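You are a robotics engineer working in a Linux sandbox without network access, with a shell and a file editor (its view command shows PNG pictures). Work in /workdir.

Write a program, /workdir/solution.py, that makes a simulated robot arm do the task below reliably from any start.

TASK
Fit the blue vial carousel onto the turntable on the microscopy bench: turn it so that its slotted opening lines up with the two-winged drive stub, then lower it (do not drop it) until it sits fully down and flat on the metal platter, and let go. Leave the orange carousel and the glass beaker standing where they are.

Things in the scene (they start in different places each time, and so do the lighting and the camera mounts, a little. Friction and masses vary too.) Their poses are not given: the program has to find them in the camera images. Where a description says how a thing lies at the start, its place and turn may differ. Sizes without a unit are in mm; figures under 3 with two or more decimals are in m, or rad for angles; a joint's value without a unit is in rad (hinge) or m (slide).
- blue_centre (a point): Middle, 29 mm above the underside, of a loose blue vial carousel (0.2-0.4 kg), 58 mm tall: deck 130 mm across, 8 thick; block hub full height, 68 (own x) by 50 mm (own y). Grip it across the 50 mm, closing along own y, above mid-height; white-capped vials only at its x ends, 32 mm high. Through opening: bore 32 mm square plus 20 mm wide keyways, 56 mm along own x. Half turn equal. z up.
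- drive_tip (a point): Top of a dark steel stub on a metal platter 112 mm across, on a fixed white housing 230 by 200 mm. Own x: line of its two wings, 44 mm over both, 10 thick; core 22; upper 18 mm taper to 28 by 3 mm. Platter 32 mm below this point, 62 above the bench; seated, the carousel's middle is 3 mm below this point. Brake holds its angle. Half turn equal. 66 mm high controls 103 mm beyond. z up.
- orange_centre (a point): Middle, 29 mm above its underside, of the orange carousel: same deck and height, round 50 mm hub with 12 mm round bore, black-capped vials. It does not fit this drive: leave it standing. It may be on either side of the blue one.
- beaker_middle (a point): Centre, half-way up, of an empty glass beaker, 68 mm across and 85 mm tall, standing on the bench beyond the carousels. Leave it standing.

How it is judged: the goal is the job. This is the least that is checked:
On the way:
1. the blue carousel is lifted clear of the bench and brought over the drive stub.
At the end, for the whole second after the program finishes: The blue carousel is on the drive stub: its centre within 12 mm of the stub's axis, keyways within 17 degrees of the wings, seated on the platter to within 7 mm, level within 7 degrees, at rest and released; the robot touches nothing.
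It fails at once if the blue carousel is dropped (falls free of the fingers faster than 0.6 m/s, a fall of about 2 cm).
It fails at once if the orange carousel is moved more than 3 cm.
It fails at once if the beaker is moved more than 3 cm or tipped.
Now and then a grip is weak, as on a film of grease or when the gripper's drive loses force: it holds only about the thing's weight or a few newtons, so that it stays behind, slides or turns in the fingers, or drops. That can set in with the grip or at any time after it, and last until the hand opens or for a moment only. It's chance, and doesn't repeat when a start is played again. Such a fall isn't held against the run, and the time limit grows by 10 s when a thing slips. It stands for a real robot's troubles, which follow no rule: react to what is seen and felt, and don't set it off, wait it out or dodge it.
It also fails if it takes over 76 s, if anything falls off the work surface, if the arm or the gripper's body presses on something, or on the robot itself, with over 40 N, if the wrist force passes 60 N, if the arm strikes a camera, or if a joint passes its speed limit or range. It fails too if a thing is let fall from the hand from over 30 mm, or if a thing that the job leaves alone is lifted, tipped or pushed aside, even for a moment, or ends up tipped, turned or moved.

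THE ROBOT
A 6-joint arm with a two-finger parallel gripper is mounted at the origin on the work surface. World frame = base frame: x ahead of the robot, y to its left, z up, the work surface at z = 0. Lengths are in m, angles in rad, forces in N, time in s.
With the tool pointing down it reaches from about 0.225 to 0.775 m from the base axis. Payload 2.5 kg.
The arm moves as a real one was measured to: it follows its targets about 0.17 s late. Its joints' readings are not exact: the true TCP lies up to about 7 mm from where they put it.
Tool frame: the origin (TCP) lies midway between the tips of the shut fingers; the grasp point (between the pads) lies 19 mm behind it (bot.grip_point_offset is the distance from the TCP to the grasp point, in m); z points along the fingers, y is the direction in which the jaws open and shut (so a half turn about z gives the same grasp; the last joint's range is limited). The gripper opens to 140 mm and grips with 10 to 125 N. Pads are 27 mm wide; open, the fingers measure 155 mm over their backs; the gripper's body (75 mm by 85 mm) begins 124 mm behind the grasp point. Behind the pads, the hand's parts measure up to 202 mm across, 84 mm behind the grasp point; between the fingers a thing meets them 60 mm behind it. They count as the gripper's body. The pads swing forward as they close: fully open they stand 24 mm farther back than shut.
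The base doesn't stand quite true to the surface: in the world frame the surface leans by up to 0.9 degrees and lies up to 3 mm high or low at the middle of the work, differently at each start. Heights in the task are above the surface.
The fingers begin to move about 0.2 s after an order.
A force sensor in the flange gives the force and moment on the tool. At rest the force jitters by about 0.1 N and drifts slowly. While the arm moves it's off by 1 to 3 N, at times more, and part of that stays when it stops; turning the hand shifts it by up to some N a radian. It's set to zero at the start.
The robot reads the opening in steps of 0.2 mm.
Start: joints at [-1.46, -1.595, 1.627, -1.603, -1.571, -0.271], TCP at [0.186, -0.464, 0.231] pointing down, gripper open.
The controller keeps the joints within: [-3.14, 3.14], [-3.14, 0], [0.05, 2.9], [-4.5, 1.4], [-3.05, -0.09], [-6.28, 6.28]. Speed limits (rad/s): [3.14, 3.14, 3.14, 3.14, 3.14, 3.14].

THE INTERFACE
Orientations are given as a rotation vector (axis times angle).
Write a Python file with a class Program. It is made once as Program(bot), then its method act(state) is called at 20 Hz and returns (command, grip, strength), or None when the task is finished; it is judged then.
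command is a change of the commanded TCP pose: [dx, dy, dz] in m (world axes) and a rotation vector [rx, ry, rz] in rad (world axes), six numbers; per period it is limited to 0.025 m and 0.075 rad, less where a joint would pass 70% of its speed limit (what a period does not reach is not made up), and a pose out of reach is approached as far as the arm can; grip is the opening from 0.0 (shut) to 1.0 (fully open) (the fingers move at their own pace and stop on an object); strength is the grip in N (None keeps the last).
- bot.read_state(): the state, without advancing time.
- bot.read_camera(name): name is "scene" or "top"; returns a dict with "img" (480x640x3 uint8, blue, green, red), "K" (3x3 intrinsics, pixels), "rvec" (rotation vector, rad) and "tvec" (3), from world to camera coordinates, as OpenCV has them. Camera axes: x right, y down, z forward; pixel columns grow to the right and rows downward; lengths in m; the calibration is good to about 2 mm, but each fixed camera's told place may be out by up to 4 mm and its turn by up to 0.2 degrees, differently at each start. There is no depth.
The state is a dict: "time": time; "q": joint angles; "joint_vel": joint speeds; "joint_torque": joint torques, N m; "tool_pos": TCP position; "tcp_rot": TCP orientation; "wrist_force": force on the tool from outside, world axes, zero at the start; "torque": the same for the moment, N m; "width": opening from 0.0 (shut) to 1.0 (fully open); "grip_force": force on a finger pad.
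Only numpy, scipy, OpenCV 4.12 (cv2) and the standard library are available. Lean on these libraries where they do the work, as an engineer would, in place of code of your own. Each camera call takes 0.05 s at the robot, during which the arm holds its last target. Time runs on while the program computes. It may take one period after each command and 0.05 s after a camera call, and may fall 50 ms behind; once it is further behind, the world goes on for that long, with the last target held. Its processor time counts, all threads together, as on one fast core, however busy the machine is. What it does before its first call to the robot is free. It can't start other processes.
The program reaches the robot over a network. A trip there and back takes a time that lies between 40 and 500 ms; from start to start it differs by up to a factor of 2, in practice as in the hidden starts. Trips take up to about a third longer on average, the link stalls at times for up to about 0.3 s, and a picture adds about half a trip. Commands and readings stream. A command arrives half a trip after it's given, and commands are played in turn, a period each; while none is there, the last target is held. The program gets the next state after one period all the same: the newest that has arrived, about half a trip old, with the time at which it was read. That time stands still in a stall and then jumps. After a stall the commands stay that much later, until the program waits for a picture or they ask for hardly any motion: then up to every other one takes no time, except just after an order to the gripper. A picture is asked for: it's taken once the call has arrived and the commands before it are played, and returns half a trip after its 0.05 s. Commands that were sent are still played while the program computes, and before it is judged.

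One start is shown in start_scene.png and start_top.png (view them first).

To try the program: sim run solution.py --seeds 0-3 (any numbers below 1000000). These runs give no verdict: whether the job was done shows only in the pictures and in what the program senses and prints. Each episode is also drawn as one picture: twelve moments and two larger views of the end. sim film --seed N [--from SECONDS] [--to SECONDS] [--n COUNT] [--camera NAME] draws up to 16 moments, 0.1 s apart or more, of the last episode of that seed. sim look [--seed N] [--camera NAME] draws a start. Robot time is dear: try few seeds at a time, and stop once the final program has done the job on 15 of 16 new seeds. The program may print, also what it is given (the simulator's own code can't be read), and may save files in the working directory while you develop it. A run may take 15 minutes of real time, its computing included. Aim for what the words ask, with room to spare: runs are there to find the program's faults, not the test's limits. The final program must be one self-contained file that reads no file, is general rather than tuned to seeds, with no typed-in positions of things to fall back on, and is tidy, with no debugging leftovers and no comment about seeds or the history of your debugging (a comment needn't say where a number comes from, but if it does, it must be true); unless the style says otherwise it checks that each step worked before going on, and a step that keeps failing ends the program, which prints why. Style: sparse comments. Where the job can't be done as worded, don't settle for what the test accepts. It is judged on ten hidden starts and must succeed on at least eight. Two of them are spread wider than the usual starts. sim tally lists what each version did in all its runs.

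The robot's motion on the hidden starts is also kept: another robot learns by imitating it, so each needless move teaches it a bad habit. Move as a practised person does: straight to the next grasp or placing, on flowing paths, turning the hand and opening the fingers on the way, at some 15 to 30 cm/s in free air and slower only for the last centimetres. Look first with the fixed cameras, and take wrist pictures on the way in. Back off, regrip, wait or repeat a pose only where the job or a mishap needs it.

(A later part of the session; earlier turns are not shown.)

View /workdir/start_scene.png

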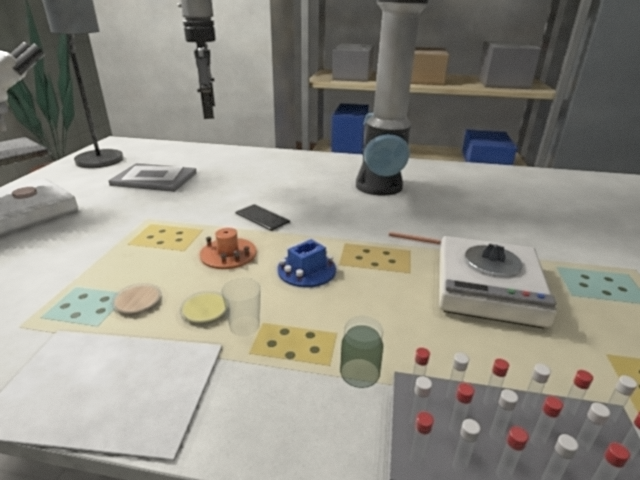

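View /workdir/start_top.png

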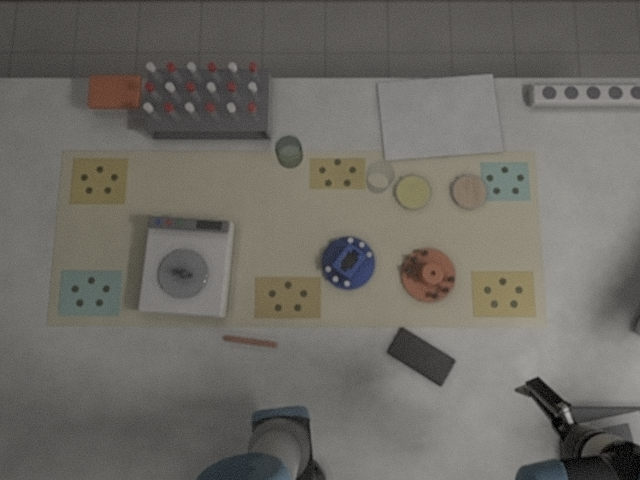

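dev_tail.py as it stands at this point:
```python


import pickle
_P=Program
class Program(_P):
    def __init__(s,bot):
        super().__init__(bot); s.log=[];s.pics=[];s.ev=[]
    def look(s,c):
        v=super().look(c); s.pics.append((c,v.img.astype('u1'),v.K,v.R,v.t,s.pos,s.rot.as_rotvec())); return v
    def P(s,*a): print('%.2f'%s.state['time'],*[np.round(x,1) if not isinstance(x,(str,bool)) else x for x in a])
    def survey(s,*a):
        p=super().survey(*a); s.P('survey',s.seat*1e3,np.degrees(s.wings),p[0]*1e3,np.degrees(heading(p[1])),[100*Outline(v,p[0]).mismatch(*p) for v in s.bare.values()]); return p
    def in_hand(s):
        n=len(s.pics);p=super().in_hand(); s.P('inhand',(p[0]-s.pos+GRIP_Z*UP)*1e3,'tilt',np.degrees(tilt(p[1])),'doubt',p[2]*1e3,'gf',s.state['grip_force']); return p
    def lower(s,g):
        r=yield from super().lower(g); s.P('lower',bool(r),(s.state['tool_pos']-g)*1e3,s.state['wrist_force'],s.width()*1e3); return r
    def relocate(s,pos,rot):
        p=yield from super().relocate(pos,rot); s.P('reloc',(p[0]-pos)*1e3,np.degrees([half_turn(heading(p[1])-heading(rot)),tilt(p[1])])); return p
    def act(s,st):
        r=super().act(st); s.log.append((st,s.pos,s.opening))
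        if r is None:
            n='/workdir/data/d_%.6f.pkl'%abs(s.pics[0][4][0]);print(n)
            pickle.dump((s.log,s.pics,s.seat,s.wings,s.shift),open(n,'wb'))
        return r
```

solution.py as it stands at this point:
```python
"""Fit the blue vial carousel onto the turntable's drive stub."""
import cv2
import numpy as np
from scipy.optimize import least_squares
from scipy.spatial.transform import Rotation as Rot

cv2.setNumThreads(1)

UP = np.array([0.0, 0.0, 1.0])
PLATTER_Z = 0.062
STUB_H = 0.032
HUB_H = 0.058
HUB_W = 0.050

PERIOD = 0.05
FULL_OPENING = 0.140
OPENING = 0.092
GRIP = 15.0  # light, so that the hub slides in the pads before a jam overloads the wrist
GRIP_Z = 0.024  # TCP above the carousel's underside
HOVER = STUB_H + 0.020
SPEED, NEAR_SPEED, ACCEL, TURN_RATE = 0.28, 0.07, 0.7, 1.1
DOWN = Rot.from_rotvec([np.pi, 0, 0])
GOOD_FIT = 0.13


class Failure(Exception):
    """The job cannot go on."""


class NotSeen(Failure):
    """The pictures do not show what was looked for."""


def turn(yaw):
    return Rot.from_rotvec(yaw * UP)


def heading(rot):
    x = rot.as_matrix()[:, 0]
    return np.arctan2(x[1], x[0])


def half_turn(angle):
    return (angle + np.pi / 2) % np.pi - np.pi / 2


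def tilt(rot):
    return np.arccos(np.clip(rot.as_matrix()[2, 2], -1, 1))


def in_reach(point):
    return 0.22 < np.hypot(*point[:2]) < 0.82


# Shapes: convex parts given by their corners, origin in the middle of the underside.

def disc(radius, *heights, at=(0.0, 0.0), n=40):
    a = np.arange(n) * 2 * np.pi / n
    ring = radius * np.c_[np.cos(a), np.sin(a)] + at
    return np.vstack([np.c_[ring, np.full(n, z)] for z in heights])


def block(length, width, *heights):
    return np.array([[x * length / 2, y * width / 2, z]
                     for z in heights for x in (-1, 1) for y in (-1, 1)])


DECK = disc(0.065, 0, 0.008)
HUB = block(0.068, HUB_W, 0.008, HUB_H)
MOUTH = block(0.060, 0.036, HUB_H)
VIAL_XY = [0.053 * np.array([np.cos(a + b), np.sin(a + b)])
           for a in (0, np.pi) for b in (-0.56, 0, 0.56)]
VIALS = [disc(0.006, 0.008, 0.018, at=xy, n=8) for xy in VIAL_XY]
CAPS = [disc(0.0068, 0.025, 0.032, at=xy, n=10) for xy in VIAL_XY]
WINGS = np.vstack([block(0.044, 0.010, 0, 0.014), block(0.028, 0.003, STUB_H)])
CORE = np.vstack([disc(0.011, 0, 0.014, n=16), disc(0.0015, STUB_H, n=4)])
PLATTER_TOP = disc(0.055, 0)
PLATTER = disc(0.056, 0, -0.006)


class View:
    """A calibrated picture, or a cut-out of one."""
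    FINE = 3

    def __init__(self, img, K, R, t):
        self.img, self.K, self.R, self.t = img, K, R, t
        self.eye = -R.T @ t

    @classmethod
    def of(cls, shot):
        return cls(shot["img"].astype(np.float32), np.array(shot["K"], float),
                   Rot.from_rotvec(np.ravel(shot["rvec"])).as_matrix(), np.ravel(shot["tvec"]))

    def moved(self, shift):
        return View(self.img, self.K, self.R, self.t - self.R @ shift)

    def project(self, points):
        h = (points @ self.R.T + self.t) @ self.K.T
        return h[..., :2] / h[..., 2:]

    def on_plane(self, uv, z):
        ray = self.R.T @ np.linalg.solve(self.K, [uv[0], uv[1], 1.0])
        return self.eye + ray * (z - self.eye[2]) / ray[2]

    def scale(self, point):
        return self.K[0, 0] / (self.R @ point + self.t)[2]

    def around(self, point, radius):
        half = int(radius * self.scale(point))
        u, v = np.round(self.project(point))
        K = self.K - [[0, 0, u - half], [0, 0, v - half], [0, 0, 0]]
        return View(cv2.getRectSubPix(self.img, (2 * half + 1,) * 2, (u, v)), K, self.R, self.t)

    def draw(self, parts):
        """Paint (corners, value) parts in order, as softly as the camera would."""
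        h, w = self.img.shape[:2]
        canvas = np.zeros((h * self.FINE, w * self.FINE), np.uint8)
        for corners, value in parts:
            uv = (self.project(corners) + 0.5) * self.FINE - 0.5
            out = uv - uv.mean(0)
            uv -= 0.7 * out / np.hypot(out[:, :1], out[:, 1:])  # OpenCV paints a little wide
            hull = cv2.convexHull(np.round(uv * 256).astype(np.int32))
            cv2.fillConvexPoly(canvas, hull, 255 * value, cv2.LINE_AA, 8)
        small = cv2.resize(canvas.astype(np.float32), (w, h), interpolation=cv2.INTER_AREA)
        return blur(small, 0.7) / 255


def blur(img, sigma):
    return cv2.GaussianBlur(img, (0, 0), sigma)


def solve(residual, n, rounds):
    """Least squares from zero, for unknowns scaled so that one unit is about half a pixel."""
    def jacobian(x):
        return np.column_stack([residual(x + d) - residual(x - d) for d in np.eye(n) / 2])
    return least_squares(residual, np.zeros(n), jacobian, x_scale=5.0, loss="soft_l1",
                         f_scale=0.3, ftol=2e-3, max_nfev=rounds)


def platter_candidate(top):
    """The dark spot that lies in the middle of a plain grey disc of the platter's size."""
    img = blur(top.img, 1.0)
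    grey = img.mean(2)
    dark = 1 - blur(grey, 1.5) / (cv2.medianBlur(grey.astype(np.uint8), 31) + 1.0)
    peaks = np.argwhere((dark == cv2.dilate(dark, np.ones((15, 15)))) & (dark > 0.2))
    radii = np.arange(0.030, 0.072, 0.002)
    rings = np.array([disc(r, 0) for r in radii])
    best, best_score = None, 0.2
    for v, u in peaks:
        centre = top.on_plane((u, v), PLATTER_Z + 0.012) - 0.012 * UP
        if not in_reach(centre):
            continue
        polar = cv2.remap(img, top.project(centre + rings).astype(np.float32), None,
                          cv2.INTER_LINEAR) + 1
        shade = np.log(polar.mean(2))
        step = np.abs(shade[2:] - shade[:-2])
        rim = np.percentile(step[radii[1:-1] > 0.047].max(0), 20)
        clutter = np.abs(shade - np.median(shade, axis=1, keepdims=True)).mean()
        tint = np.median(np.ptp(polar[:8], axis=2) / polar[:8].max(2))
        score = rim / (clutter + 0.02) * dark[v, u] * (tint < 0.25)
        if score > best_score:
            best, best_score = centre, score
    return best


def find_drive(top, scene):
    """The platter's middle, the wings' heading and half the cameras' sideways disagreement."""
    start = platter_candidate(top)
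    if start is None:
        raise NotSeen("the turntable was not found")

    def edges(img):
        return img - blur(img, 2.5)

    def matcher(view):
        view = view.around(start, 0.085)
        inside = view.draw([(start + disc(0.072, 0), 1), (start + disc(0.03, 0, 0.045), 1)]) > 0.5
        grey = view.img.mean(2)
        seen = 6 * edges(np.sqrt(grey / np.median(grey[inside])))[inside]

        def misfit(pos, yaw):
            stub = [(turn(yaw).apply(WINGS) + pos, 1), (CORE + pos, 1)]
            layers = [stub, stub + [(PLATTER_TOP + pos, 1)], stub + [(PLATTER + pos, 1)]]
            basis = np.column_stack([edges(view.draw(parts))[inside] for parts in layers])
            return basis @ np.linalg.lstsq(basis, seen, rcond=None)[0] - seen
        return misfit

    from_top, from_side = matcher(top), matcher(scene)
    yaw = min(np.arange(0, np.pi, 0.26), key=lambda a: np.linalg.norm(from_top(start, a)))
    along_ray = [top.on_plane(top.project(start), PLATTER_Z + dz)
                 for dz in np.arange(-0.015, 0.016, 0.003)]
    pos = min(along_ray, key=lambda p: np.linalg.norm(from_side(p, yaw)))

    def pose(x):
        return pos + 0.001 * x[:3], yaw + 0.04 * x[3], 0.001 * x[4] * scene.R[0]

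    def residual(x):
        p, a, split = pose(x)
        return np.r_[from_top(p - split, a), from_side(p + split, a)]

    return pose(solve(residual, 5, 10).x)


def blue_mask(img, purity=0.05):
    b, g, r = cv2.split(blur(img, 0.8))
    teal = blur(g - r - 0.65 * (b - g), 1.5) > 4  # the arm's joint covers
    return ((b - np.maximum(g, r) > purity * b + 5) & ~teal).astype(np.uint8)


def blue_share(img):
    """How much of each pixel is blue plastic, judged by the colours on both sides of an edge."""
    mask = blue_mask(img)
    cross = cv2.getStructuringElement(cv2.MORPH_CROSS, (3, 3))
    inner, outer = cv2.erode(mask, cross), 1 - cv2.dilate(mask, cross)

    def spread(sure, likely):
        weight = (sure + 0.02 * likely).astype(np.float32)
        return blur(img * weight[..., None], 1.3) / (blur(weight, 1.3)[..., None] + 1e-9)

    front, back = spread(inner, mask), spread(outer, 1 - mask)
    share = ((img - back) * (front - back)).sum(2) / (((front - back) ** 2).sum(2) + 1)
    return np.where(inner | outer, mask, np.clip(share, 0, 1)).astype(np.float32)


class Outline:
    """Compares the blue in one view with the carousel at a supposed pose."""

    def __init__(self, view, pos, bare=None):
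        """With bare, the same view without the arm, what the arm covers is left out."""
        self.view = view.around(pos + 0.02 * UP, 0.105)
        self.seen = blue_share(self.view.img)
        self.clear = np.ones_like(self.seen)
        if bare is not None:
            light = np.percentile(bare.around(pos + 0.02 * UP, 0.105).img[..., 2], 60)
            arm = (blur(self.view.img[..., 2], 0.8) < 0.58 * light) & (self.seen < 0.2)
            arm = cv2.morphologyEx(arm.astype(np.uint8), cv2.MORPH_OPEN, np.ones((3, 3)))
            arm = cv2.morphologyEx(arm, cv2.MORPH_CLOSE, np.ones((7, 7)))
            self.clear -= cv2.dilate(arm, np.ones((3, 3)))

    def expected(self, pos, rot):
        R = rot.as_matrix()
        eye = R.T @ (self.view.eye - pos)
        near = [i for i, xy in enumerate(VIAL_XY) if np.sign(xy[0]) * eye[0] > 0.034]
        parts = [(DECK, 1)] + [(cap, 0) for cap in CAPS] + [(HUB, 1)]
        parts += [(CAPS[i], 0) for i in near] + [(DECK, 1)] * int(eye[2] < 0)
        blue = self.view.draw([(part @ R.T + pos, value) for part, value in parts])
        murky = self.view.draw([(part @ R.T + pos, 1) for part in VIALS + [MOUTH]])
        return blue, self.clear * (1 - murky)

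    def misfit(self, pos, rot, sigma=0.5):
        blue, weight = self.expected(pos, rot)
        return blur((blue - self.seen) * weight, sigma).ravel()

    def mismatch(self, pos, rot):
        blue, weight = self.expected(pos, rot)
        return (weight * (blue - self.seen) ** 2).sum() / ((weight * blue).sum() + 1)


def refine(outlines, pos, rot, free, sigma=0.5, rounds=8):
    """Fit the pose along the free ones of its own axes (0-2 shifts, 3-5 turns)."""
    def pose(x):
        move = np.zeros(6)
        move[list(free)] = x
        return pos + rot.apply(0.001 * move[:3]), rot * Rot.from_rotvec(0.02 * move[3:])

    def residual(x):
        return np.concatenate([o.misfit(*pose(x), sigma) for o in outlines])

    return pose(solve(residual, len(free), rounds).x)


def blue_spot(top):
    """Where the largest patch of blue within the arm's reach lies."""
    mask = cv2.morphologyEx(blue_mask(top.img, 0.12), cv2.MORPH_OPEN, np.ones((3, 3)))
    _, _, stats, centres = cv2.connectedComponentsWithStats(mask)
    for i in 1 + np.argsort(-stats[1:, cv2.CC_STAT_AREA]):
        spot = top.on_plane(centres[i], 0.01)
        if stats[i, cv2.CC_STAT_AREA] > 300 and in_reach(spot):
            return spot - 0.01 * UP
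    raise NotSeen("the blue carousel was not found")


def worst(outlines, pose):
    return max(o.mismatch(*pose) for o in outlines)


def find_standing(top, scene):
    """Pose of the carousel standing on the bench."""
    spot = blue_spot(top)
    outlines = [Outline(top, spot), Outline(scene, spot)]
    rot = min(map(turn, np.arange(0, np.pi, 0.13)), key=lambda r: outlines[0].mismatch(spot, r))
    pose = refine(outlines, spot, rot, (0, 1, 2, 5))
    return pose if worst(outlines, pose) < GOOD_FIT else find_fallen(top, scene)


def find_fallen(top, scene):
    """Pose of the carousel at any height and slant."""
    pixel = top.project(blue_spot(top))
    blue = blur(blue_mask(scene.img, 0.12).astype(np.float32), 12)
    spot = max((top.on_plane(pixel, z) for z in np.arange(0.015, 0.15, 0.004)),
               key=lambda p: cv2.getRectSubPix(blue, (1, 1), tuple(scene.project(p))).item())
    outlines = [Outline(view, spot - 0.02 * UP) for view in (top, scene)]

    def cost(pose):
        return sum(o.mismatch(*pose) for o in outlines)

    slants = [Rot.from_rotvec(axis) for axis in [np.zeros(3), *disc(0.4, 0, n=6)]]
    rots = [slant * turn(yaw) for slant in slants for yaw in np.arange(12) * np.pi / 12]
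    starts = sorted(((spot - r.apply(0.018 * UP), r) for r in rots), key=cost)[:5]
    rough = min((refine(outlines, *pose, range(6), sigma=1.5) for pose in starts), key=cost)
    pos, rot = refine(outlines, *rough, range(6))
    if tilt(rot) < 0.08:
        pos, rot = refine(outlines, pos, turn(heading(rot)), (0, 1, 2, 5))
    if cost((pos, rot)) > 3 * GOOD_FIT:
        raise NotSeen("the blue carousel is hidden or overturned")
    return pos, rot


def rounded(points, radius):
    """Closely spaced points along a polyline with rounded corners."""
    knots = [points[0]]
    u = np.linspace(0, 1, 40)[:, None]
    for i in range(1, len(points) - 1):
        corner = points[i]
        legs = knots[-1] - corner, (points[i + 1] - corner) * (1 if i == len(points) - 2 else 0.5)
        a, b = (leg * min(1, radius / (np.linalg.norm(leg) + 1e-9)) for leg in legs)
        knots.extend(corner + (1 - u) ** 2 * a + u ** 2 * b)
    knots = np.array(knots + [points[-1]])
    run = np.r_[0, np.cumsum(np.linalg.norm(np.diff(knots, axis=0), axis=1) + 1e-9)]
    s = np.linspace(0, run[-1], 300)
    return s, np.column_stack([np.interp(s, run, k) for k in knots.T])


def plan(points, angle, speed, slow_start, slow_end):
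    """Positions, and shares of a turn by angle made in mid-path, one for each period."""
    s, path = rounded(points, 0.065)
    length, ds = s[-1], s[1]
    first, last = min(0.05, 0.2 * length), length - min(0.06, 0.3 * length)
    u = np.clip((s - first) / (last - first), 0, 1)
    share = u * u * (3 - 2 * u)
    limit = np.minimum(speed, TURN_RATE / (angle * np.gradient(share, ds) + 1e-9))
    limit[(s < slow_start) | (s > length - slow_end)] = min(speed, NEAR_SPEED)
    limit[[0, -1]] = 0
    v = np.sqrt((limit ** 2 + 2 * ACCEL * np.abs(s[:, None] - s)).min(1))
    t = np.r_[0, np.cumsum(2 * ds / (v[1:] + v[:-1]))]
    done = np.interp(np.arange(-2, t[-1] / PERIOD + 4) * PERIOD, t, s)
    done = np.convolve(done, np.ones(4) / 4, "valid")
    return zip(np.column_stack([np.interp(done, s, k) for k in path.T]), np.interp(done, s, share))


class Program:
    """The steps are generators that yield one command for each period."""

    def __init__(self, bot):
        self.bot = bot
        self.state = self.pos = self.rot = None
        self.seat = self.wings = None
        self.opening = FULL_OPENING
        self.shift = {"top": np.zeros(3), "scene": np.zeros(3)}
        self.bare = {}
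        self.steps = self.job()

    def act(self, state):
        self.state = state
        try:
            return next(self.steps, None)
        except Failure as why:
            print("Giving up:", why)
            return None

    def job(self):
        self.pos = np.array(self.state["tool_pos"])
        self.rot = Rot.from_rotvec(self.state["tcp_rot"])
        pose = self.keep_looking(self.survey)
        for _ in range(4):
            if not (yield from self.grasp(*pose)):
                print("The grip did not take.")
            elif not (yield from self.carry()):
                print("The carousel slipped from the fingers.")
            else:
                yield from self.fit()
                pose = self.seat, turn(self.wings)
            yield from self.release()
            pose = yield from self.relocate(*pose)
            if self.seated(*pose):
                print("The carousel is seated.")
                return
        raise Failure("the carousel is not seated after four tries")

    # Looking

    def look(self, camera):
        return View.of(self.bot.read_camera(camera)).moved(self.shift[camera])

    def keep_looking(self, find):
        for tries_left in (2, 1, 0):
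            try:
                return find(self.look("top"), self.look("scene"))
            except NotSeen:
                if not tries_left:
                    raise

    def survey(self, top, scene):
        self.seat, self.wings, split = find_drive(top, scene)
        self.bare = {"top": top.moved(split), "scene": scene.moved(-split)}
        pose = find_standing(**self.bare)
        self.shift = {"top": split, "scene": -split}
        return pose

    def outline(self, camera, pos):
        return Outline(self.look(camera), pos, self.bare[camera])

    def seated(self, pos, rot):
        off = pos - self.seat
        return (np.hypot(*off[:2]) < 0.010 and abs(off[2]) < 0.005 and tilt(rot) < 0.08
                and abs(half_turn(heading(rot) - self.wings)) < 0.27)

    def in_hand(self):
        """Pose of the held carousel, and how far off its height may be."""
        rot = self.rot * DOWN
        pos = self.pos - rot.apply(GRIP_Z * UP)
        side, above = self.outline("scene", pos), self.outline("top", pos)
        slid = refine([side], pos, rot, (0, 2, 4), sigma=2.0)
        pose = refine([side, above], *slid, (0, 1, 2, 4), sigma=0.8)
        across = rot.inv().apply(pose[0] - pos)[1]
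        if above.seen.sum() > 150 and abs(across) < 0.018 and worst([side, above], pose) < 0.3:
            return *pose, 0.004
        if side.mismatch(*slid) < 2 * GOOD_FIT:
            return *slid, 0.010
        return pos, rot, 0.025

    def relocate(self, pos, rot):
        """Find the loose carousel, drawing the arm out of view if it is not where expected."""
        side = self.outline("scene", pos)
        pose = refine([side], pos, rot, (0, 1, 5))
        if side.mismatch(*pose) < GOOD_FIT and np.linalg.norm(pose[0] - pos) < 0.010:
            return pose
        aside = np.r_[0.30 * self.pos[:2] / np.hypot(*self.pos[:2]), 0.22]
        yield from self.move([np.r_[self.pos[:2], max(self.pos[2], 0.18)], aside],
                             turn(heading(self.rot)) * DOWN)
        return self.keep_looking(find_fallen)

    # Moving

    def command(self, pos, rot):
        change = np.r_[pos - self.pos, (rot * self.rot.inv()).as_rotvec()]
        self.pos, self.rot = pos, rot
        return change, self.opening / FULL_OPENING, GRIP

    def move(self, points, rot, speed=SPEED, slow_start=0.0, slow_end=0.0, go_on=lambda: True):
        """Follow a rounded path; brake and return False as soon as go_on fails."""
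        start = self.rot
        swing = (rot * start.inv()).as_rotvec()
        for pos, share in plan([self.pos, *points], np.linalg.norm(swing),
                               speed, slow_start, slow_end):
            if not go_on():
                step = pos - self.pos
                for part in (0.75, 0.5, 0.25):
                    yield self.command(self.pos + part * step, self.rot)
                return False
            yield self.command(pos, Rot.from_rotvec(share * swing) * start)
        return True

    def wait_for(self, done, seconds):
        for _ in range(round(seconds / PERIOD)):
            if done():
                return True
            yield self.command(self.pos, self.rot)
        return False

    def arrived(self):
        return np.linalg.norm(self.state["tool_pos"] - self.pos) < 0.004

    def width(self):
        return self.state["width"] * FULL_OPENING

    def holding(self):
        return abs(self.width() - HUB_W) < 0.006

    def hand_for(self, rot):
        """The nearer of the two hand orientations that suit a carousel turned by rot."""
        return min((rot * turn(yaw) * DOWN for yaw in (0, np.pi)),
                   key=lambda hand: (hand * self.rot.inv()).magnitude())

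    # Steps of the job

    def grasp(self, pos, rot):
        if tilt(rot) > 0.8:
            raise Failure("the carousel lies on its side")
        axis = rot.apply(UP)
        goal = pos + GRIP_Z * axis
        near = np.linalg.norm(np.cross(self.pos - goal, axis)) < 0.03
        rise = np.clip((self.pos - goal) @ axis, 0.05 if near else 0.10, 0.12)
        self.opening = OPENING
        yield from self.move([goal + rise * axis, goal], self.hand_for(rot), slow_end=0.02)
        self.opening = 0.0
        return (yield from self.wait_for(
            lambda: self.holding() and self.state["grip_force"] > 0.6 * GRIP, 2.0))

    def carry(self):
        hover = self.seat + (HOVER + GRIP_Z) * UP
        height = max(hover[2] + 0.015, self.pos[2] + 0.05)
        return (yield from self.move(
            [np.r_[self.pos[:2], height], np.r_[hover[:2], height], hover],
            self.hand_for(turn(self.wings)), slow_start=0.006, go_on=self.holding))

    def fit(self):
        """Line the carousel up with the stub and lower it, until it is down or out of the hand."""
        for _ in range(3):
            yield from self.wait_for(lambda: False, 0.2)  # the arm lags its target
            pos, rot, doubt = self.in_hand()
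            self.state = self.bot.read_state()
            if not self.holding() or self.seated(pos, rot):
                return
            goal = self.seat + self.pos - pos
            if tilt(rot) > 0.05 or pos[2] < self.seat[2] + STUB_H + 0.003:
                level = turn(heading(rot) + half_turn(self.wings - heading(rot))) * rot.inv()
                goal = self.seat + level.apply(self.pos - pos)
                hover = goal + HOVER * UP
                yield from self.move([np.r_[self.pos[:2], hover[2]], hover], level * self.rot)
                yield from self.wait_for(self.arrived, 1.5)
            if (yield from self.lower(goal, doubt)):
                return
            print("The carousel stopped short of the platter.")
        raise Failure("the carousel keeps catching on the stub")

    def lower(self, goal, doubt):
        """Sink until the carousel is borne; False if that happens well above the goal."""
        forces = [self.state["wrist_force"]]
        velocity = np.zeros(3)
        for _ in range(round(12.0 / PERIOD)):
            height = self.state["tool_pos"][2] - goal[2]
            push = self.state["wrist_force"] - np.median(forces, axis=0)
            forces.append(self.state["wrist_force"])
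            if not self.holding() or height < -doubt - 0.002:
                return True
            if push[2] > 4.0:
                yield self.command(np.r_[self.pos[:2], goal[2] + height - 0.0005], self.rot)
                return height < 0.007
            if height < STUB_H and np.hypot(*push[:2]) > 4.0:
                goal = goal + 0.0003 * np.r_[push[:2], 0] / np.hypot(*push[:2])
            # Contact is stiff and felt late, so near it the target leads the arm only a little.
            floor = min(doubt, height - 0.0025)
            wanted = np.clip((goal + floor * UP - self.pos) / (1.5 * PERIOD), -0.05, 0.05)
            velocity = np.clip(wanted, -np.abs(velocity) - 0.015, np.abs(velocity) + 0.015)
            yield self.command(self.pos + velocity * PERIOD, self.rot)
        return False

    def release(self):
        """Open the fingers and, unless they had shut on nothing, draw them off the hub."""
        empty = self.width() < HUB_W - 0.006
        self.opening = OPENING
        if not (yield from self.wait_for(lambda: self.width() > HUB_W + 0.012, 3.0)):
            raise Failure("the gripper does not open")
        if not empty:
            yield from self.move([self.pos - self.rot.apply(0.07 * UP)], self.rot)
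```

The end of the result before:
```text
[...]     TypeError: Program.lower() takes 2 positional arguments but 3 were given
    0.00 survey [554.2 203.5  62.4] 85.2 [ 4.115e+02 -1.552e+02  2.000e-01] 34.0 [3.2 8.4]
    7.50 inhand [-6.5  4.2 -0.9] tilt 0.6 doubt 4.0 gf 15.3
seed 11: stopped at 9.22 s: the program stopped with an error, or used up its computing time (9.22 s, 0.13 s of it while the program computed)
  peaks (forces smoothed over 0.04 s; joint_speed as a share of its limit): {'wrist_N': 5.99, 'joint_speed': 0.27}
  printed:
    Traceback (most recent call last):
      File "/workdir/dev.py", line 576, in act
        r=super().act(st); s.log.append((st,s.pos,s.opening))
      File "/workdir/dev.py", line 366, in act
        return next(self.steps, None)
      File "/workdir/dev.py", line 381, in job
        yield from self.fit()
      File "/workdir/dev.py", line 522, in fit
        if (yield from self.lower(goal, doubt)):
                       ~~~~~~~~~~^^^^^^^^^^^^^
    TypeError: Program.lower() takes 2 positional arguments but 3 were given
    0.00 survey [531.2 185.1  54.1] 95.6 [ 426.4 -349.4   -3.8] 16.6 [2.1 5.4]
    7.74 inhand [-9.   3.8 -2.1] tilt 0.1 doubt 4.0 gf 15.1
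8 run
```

```bash
cd /workdir; python3 - <<'E'
t=open('dev_tail.py').read()
t=t.replace("lower(s,g)","lower(s,g,*a)").replace("lower(g)","lower(g,*a)")
open('dev_tail.py','w').write(t)
E
grep -n "lower" dev_tail.py; cat solution.py dev_tail.py > dev.py; sim run dev.py --seeds 8-11 | grep -v drawn
```

```text
15:    def lower(s,g,*a):
16:        r=yield from super().lower(g,*a); s.P('lower',bool(r),(s.state['tool_pos']-g)*1e3,s.state['wrist_force'],s.width()*1e3); return r
seed 8: ran (15.5 s, 0.17 s of it while the program computed)
  peaks (forces smoothed over 0.04 s; joint_speed as a share of its limit): {'wrist_N': 23.53, 'joint_speed': 0.42}
  printed:
    0.00 survey [506.2 278.6  56. ] 109.6 [482.8 -59.6  -4.1] 65.2 [2.8 4.6]
    7.60 inhand [-4.9  1.5 -1.4] tilt 0.3 doubt 4.0 gf 16.0
    11.88 lower True [0.2 0.1 0.6] [-2.  -0.3 10.3] 49.6
    13.37 reloc [1.2 0.2 0. ] [-0.5  0. ]
    The carousel is seated.
    /workdir/data/d_0.101375.pkl
seed 9: ran (15.73 s, 0.27 s of it while the program computed)
  peaks (forces smoothed over 0.04 s; joint_speed as a share of its limit): {'wrist_N': 15.11, 'joint_speed': 0.39}
  printed:
    0.00 survey [553.7 209.9  62.9] 105.8 [ 470.7 -272.2    5.3] 151.2 [2.7 3.7]
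    7.55 inhand [-0.9 -4.2 -1.5] tilt 1.0 doubt 4.0 gf 15.2
    11.93 lower True [0.1 0.  0.6] [-2.6 -1.1  4.5] 49.6
    13.53 reloc [ 1.6 -0.   0. ] [-0.4  0. ]
    The carousel is seated.
    /workdir/data/d_0.087620.pkl
seed 10: ran (16.35 s, 0.2 s of it while the program computed)
  peaks (forces smoothed over 0.04 s; joint_speed as a share of its limit): {'wrist_N': 21.67, 'joint_speed': 0.52}
  printed:
    0.00 survey [554.2 203.5  62.4] 85.2 [ 4.115e+02 -1.552e+02  2.000e-01] 34.0 [3.2 8.4]
    7.47 inhand [-6.3  4.2 -1. ] tilt 0.5 doubt 4.0 gf 15.3
    12.38 lower True [ 0.  -0.   0.7] [-0.9 -0.4  3.4] 49.6
    14.05 reloc [4.3 1.1 0. ] [-2.9  0. ]
    The carousel is seated.
    /workdir/data/d_0.045178.pkl
seed 11: ran (15.14 s, 0.28 s of it while the program computed)
  peaks (forces smoothed over 0.04 s; joint_speed as a share of its limit): {'wrist_N': 15.87, 'joint_speed': 0.27}
  printed:
    0.00 survey [531.2 185.1  54.1] 95.6 [ 426.4 -349.4   -3.8] 16.6 [2.1 5.4]
    7.79 inhand [-9.3  3.4 -1.6] tilt 0.0 doubt 4.0 gf 15.1
    11.57 lower True [-0.1  0.   1.3] [0.1 3.3 1.3] 49.8
    13.06 reloc [2.4 0.8 0. ] [-1.2  0. ]
    The carousel is seated.
    /workdir/data/d_0.070225.pkl
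4 run
```

```bash
cd /workdir; python3 - <<'E'
s=open('solution.py').read()
def rep(a,b):
    global s
    assert a in s,a
    s=s.replace(a,b)
rep('''        self.opening = 0.0
        return (yield from self.wait_for(
            lambda: self.holding() and self.state["grip_force"] > 0.6 * GRIP, 2.0))
''','''        if (yield from self.close()):
            return True
        if not self.holding():
            return False
        print("The grip is weak; gripping again.")
        yield from self.open()
        return (yield from self.close())
''')
rep('''    def hand_for(''','''    def close(self):
        self.opening = 0.0
        yield from self.wait_for(lambda: self.width() < HUB_W + 0.006, 2.0)
        return (yield from self.wait_for(
            lambda: self.holding() and self.state["grip_force"] > 0.6 * GRIP, 0.6))

    def open(self):
        self.opening = OPENING
        if not (yield from self.wait_for(lambda: self.width() > HUB_W + 0.012, 3.0)):
            raise Failure("the gripper does not open")

    def hand_for(''')
s=s[:s.index("    def release")]+'''    def release(self):
        """Open and draw off the hub; fingers shut on nothing may be in its bore, so rise first."""
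        if self.width() > HUB_W - 0.006:
            yield from self.open()
            yield from self.move([self.pos - self.rot.apply(0.07 * UP)], self.rot)
            return
        rise = self.seat[2] + HOVER + GRIP_Z - self.pos[2]
        if rise > 0.003:
            yield from self.move([self.pos + rise * UP], self.rot)
        self.opening = OPENING
        yield self.command(self.pos, self.rot)
'''
rep("return *pose, 0.004","return *pose, 0.0035")
open('solution.py','w').write(s)
E
cat > injA.py <<'E'

_Q=Program
class Program(_Q):
    n=0
    def lower(s,g,d):
        s.n+=1
        return (yield from super().lower(g+(np.array([.022,0,0]) if s.n==1 else 0),d))
E
cat > injB.py <<'E'

_Q=Program
class Program(_Q):
    n=0
    def fit(s):
        s.n+=1
        if s.n>1: return (yield from super().fit())
        g=s.seat+GRIP_Z*UP+OFF
        yield from s.move([np.r_[g[:2],s.pos[2]]],s.rot); yield from s.wait_for(s.arrived,2)
        yield from s.lower(g,.008)
E
(cat solution.py dev_tail.py injA.py) > devA.py
(cat solution.py dev_tail.py injB.py; echo "OFF=np.array([-.03,-.03,.032])") > devB.py
(cat solution.py dev_tail.py injB.py; echo "OFF=np.array([0,-.085,0.0])") > devC.py
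sim run devA.py --seeds 12; sim run devB.py --seeds 13; sim run devC.py --seeds 14
```

```text
seed 12: stopped at 10.42 s: the force at the wrist passed 60 N (10.42 s, 0.87 s of it while the program computed)
  peaks (forces smoothed over 0.04 s; joint_speed as a share of its limit): {'wrist_N': 61.69, 'joint_speed': 0.24}
  printed:
    0.00 survey [499.6 277.6  54.6] 78.5 [ 421.3 -236.5   -3. ] 20.5 [ 1.9 17.8]
    8.27 inhand [-2.   1.6 -0.7] tilt 0.0 doubt 3.5 gf 15.1
seed 12 drawn, picture: /workdir/pics/film_31_12.png
1 run
seed 13: ran (27.52 s, 1.2 s of it while the program computed)
  peaks (forces smoothed over 0.04 s; joint_speed as a share of its limit): {'wrist_N': 12.76, 'joint_speed': 0.53}
  printed:
    0.00 survey [553.5 266.3  65.4] 68.9 [560.8 -19.9   5.3] 43.2 [3.1 5.3]
    10.64 lower True [0.1 0.  3.8] [-0.8  0.5  5.7] 49.6
    14.29 reloc [-30.  -30.1  16.1] [ 0.7 23.2]
    20.69 inhand [ 1.2 -1.7  3.2] tilt 1.4 doubt 3.5 gf 15.7
    23.99 lower True [-0.  -0.   3.7] [0.4 1.1 2.8] 50.6
    25.42 reloc [0.3 0.8 0. ] [-1.1  0. ]
    The carousel is seated.
    /workdir/data/d_0.068918.pkl
seed 13 drawn, picture: /workdir/pics/film_32_13.png
1 run
seed 14: ran (30.87 s, 1.07 s of it while the program computed)
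  peaks (forces smoothed over 0.04 s; joint_speed as a share of its limit): {'wrist_N': 58.42, 'joint_speed': 0.48}
  printed:
    0.00 survey [546.1 220.   60. ] 108.6 [ 613.6 -221.3    3.1] -179.1 [ 2.4 12.5]
    10.88 lower False [ 0.5 -1.2 20.1] [  0.5 -11.4   4.7] 49.6
    14.75 reloc [  25.5 -188.9  -58.3] [-7.  0.]
    22.11 inhand [-2.7 -2.6 -1. ] tilt 0.1 doubt 3.5 gf 15.5
    25.27 lower False [0.8 0.2 8.2] [-6.1 -0.9 23.8] 49.2
    The carousel stopped short of the platter.
    25.38 inhand [-0.8 -1.8 -7.5] tilt 0.2 doubt 3.5 gf 27.9
    28.44 reloc [-1.5  1.7  0. ] [0.6 0. ]
    The carousel is seated.
    /workdir/data/d_0.073758.pkl
seed 14 drawn, picture: /workdir/pics/film_33_14.png
1 run
```

View /workdir/pics/film_31_12.png

View /workdir/pics/film_33_14.png

```bash
cd /workdir; cat > t4.py <<'E'
import pickle,glob,sys,os
from solution import *
np.set_printoptions(precision=1,suppress=True,linewidth=170)
rows=[]
class B(Program):
    def look(s,c): return s.v[c]
for f in sys.argv[1:]:
    log,pics,seat,w,sh=pickle.load(open(f,'rb'))
    V=[View(p[1].astype('f4'),*p[2:5]) for p in pics]
    for i in range(2,len(pics)-1):
        if pics[i][0]=='scene' and pics[i+1][0]=='top' and np.allclose(pics[i][5],pics[i+1][5]):
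            P=B(None);P.v={'scene':V[i],'top':V[i+1]};P.bare={'top':V[0],'scene':V[1]};P.pos=pics[i][5];P.rot=Rot.from_rotvec(pics[i][6]);P.seat=seat
            pos,rot,d=P.in_hand();O=[P.outline(c,pos) for c in('scene','top')]
            print(f,seat*1e3,(pos-P.pos+GRIP_Z*UP)*1e3,'%.1f'%np.degrees(tilt(rot)),d,np.array([100*o.mismatch(pos,rot) for o in O]),int(O[1].seen.sum()))
            r=[]
            for o in O:
                e,w=o.expected(pos,rot);r+=[o.view.img*1.3,np.dstack([o.seen,e,(1-w)*.7])*255]
            rows.append(np.hstack([cv2.resize(a.astype('f4'),(240,240),interpolation=0) for a in r]))
if len(rows)%2:rows.append(rows[0]*0)
cv2.imwrite('pics/o.png',np.clip(np.vstack([np.hstack(rows[i:i+2]) for i in range(0,len(rows),2)]),0,255).astype('u1'))
E
python3 t4.py data/d_0.073758.pkl data/d_0.068918.pkl data/d_0.045178.pkl data/d_0.070225.pkl data/d_0.087620.pkl data/d_0.101375.pkl
python3 - <<'E'
import pickle,numpy as np
np.set_printoptions(precision=1,suppress=True,linewidth=170)
log=pickle.load(open('/workdir/data/d_0.073758.pkl','rb'))[0]
for st,c,g in log[::2]:
  if 10.3<st['time']<12 or 23.5<st['time']<27.5:print('%.2f'%st['time'],c*1e3,(st['tool_pos'])*1e3,st['wrist_force'],'w %.1f gf %.1f'%(st['width']*140,st['grip_force']))
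E
```

View /workdir/pics/o.png

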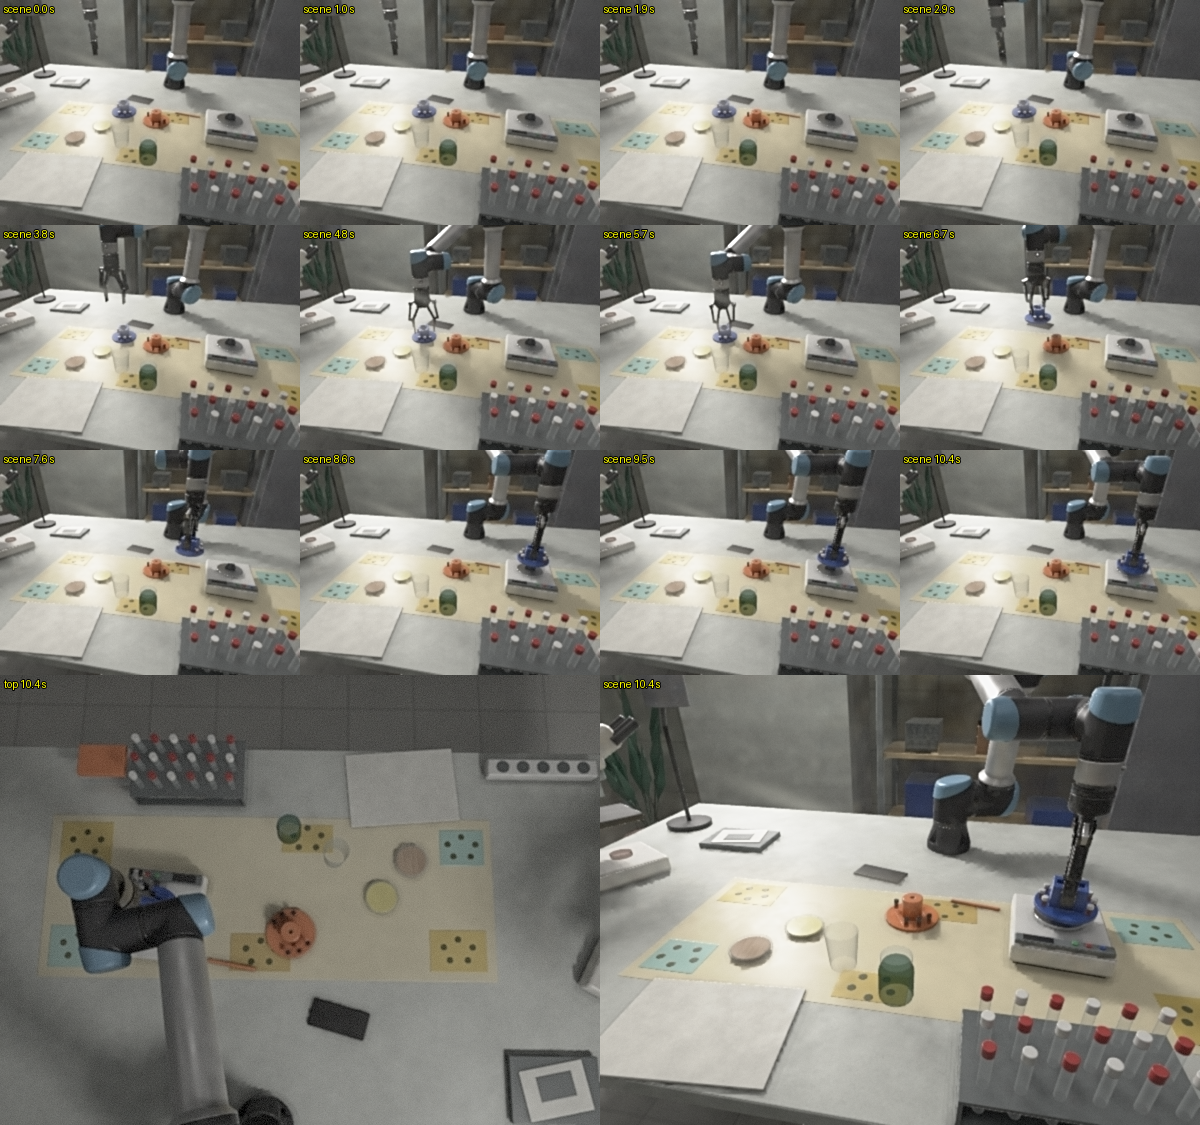

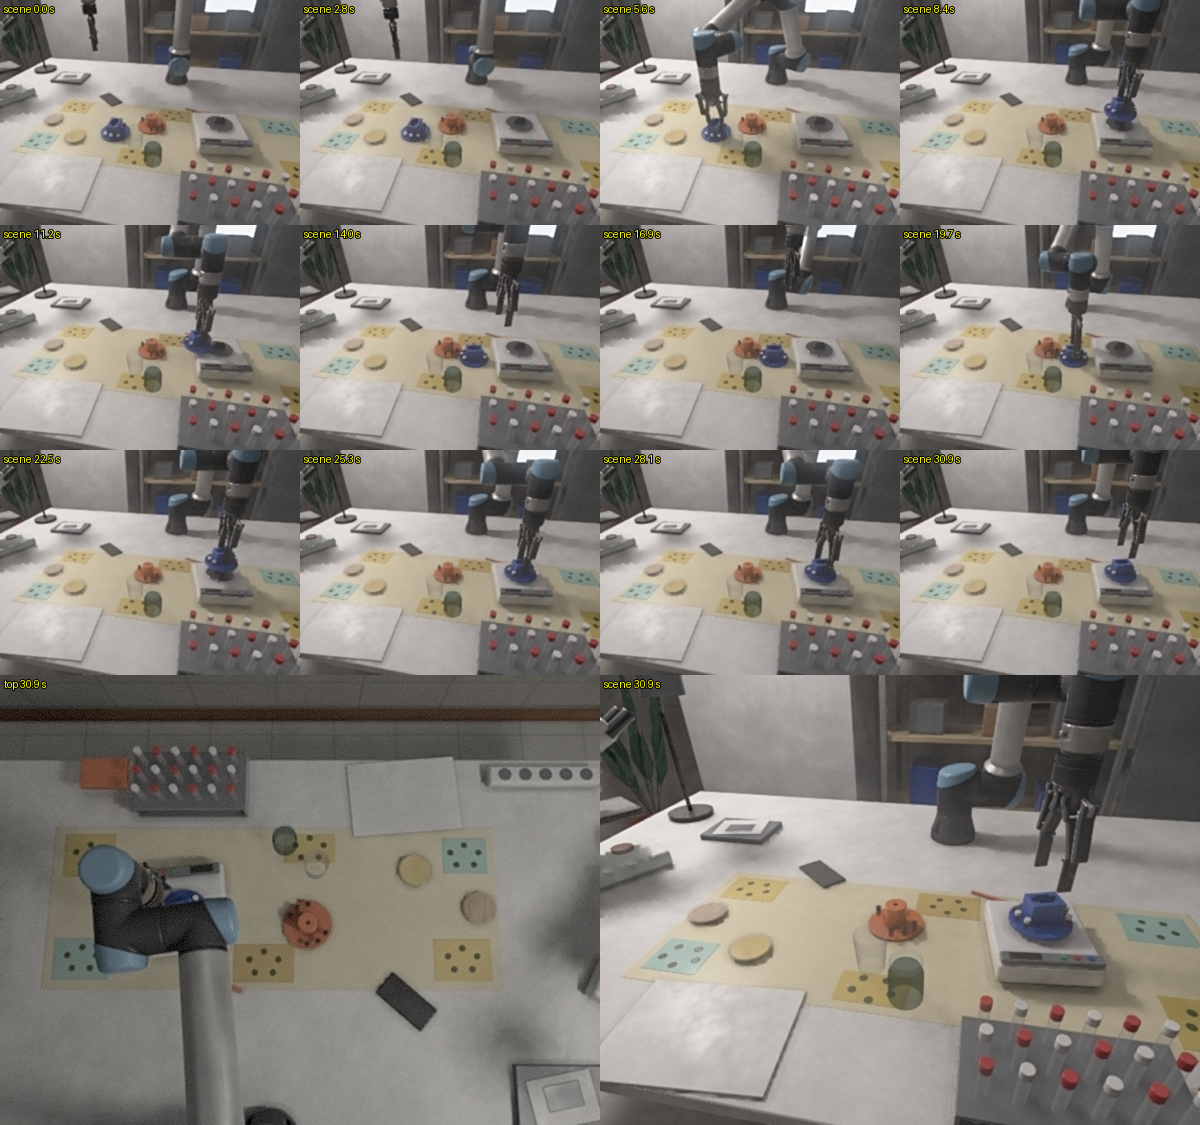

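```text
data/d_0.073758.pkl [546.1 220.   60. ] [-2.7 -2.6 -1. ] 0.1 0.0035 [2.3 1.9] 680
data/d_0.073758.pkl [546.1 220.   60. ] [-0.8 -1.8 -7.5] 0.2 0.0035 [3.3 2.6] 676
data/d_0.068918.pkl [553.5 266.3  65.4] [ 1.2 -1.8  3.2] 1.5 0.0035 [2.6 5. ] 503
data/d_0.045178.pkl [554.2 203.5  62.4] [-6.3  4.2 -1. ] 0.5 0.0035 [2.2 1.4] 458
data/d_0.070225.pkl [531.2 185.1  54.1] [-9.3  3.4 -1.6] 0.0 0.0035 [ 3.2 23.6] 602
data/d_0.087620.pkl [553.7 209.9  62.9] [-0.9 -4.2 -1.5] 1.0 0.0035 [5.9 1.6] 615
data/d_0.101375.pkl [506.2 278.6  56. ] [-4.9  1.5 -1.4] 0.3 0.0035 [2.1 3.2] 522
10.33 [546.1 135.   94. ] [545.9 135.  129.3] [ 0.2 -0.  -3.1] w 49.6 gf 15.8
10.43 [546.1 135.   92.2] [545.9 135.  124.7] [ 0.2 -0.3 -2.9] w 49.6 gf 15.8
10.53 [546.1 135.   92. ] [545.9 135.  119.7] [ 0.2  0.1 -2.7] w 49.6 gf 15.8
10.62 [546.1 135.   92. ] [545.9 135.  115.7] [-0.  -0.1 -3.2] w 49.6 gf 15.8
10.71 [546.1 135.   92. ] [545.9 135.  111.7] [ 0.1 -0.1 -3.2] w 49.6 gf 15.8
10.83 [546.1 135.  105.7] [546.3 134.3 106.2] [ 1.5 -7.6  2.6] w 49.6 gf 16.0
10.93 [546.1 135.  105.7] [546.9 133.2 101.9] [  2.1 -14.9   7.5] w 49.6 gf 16.1
11.03 [546.1 135.  105.7] [546.3 134.1  97. ] [ 1.2 -4.  -3.8] w 49.6 gf 15.2
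11.12 [546.1 135.  105.7] [546.  134.1  93.6] [ 1.2 -5.5 -2.1] w 49.6 gf 15.4
11.22 [546.1 135.  105.7] [546.1 134.1  92.4] [ 0.8 -5.8 -2.2] w 49.6 gf 15.5
11.32 [546.1 135.  105.7] [546.1 134.1  92. ] [ 0.5 -5.7 -2. ] w 49.6 gf 15.5
11.40 [546.1 135.  105.7] [546.  134.2  92.5] [ 1.3 -3.8 -6.1] w 49.6 gf 15.4
11.51 [546.1 135.  105.7] [546.1 134.4 100.1] [ 0.1 -2.7 -2.4] w 49.6 gf 15.5
11.64 [546.1 135.  106. ] [546.2 134.9 104.6] [ 0.1  0.4 -0. ] w 63.6 gf 0.0
11.73 [546.1 135.  108.8] [546.1 135.  105.4] [-0. -0. -0.] w 86.5 gf 0.0
11.83 [546.1 135.  117.6] [546.1 135.  105.6] [-0.1  0.  -0.6] w 92.0 gf 0.0
11.93 [546.1 135.  133.1] [546.1 135.  105.7] [-0.   0.4 -0.7] w 92.0 gf 0.0
23.72 [548.6 222.4 131.5] [545.9 220.  135.6] [-0.   0.3 -3.2] w 49.6 gf 15.5
23.80 [548.8 222.6 126.5] [545.9 220.  135.7] [-1.9 -0.3 -2.7] w 49.4 gf 15.9
23.90 [548.8 222.6 121.5] [545.9 220.  135.6] [ 0.1  0.1 -3. ] w 49.2 gf 23.1
23.98 [548.8 222.6 116.5] [545.9 220.  135.6] [ 0.1  0.  -3. ] w 49.2 gf 23.1
24.07 [548.8 222.6 111.5] [545.9 220.  135.6] [-0.3  0.2 -2.7] w 49.2 gf 23.1
24.22 [548.8 222.6 106.5] [546.4 220.4 135.2] [-0.6 -0.1 -3. ] w 49.2 gf 23.1
24.32 [548.8 222.6 101.5] [547.6 221.6 132.9] [-0.3 -0.1 -3. ] w 49.2 gf 23.1
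24.39 [548.8 222.6  96.5] [548.2 222.1 130. ] [-0.1  0.2 -2.8] w 49.2 gf 23.1
24.49 [548.8 222.6  91.5] [548.4 222.4 125.5] [-0.2  0.4 -3.5] w 49.2 gf 23.1
24.64 [548.8 222.6  88.8] [548.6 222.6 120.8] [-0.  -0.3 -3. ] w 49.2 gf 23.1
24.72 [548.8 222.6  88.5] [548.6 222.6 117.9] [-0.3  0.3 -3.1] w 49.2 gf 23.1
24.82 [548.8 222.6  88.4] [548.7 222.6 113.4] [-0.2 -0.3 -3.2] w 49.2 gf 23.1
24.90 [548.8 222.6  88.4] [548.6 222.6 109.3] [ 0.1  0.3 -2.6] w 49.2 gf 23.1
25.00 [548.8 222.6  88.4] [548.6 222.6 104.3] [ 0.4  0.5 -2.4] w 49.2 gf 23.1
25.13 [548.8 222.6  88.4] [548.6 222.6  97.7] [ 0.  -0.2 -3.4] w 49.2 gf 23.1
25.23 [548.8 222.6  93.1] [549.1 222.7  93.6] [-4.  -0.8 17.8] w 49.2 gf 24.6
25.27 [548.8 222.6  93.1] [549.7 222.8  93. ] [-10.1  -2.2  32.3] w 49.2 gf 26.8
25.38 [548.8 222.6  93.1] [549.9 222.8  92.7] [-18.5  -4.   51.3] w 49.2 gf 28.0
26.99 [548.8 222.6  93.1] [549.2 222.7  93.4] [1.  0.4 1.9] w 49.2 gf 23.4
27.09 [548.8 222.6  93.1] [549.2 222.7  93.4] [1.  0.4 1.8] w 49.2 gf 23.4
27.19 [548.8 222.6  93.1] [549.2 222.7  93.4] [0.9 0.3 2. ] w 49.2 gf 23.4
27.27 [548.8 222.6  93.1] [549.2 222.7  93.4] [1.  0.3 1.7] w 49.2 gf 23.4
27.38 [548.8 222.6  93.1] [549.2 222.7  93.4] [1.2 0.5 1.9] w 49.2 gf 23.4
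27.46 [548.8 222.6  93.1] [549.2 222.7  93.4] [1.4 0.2 1.8] w 49.2 gf 23.4
```

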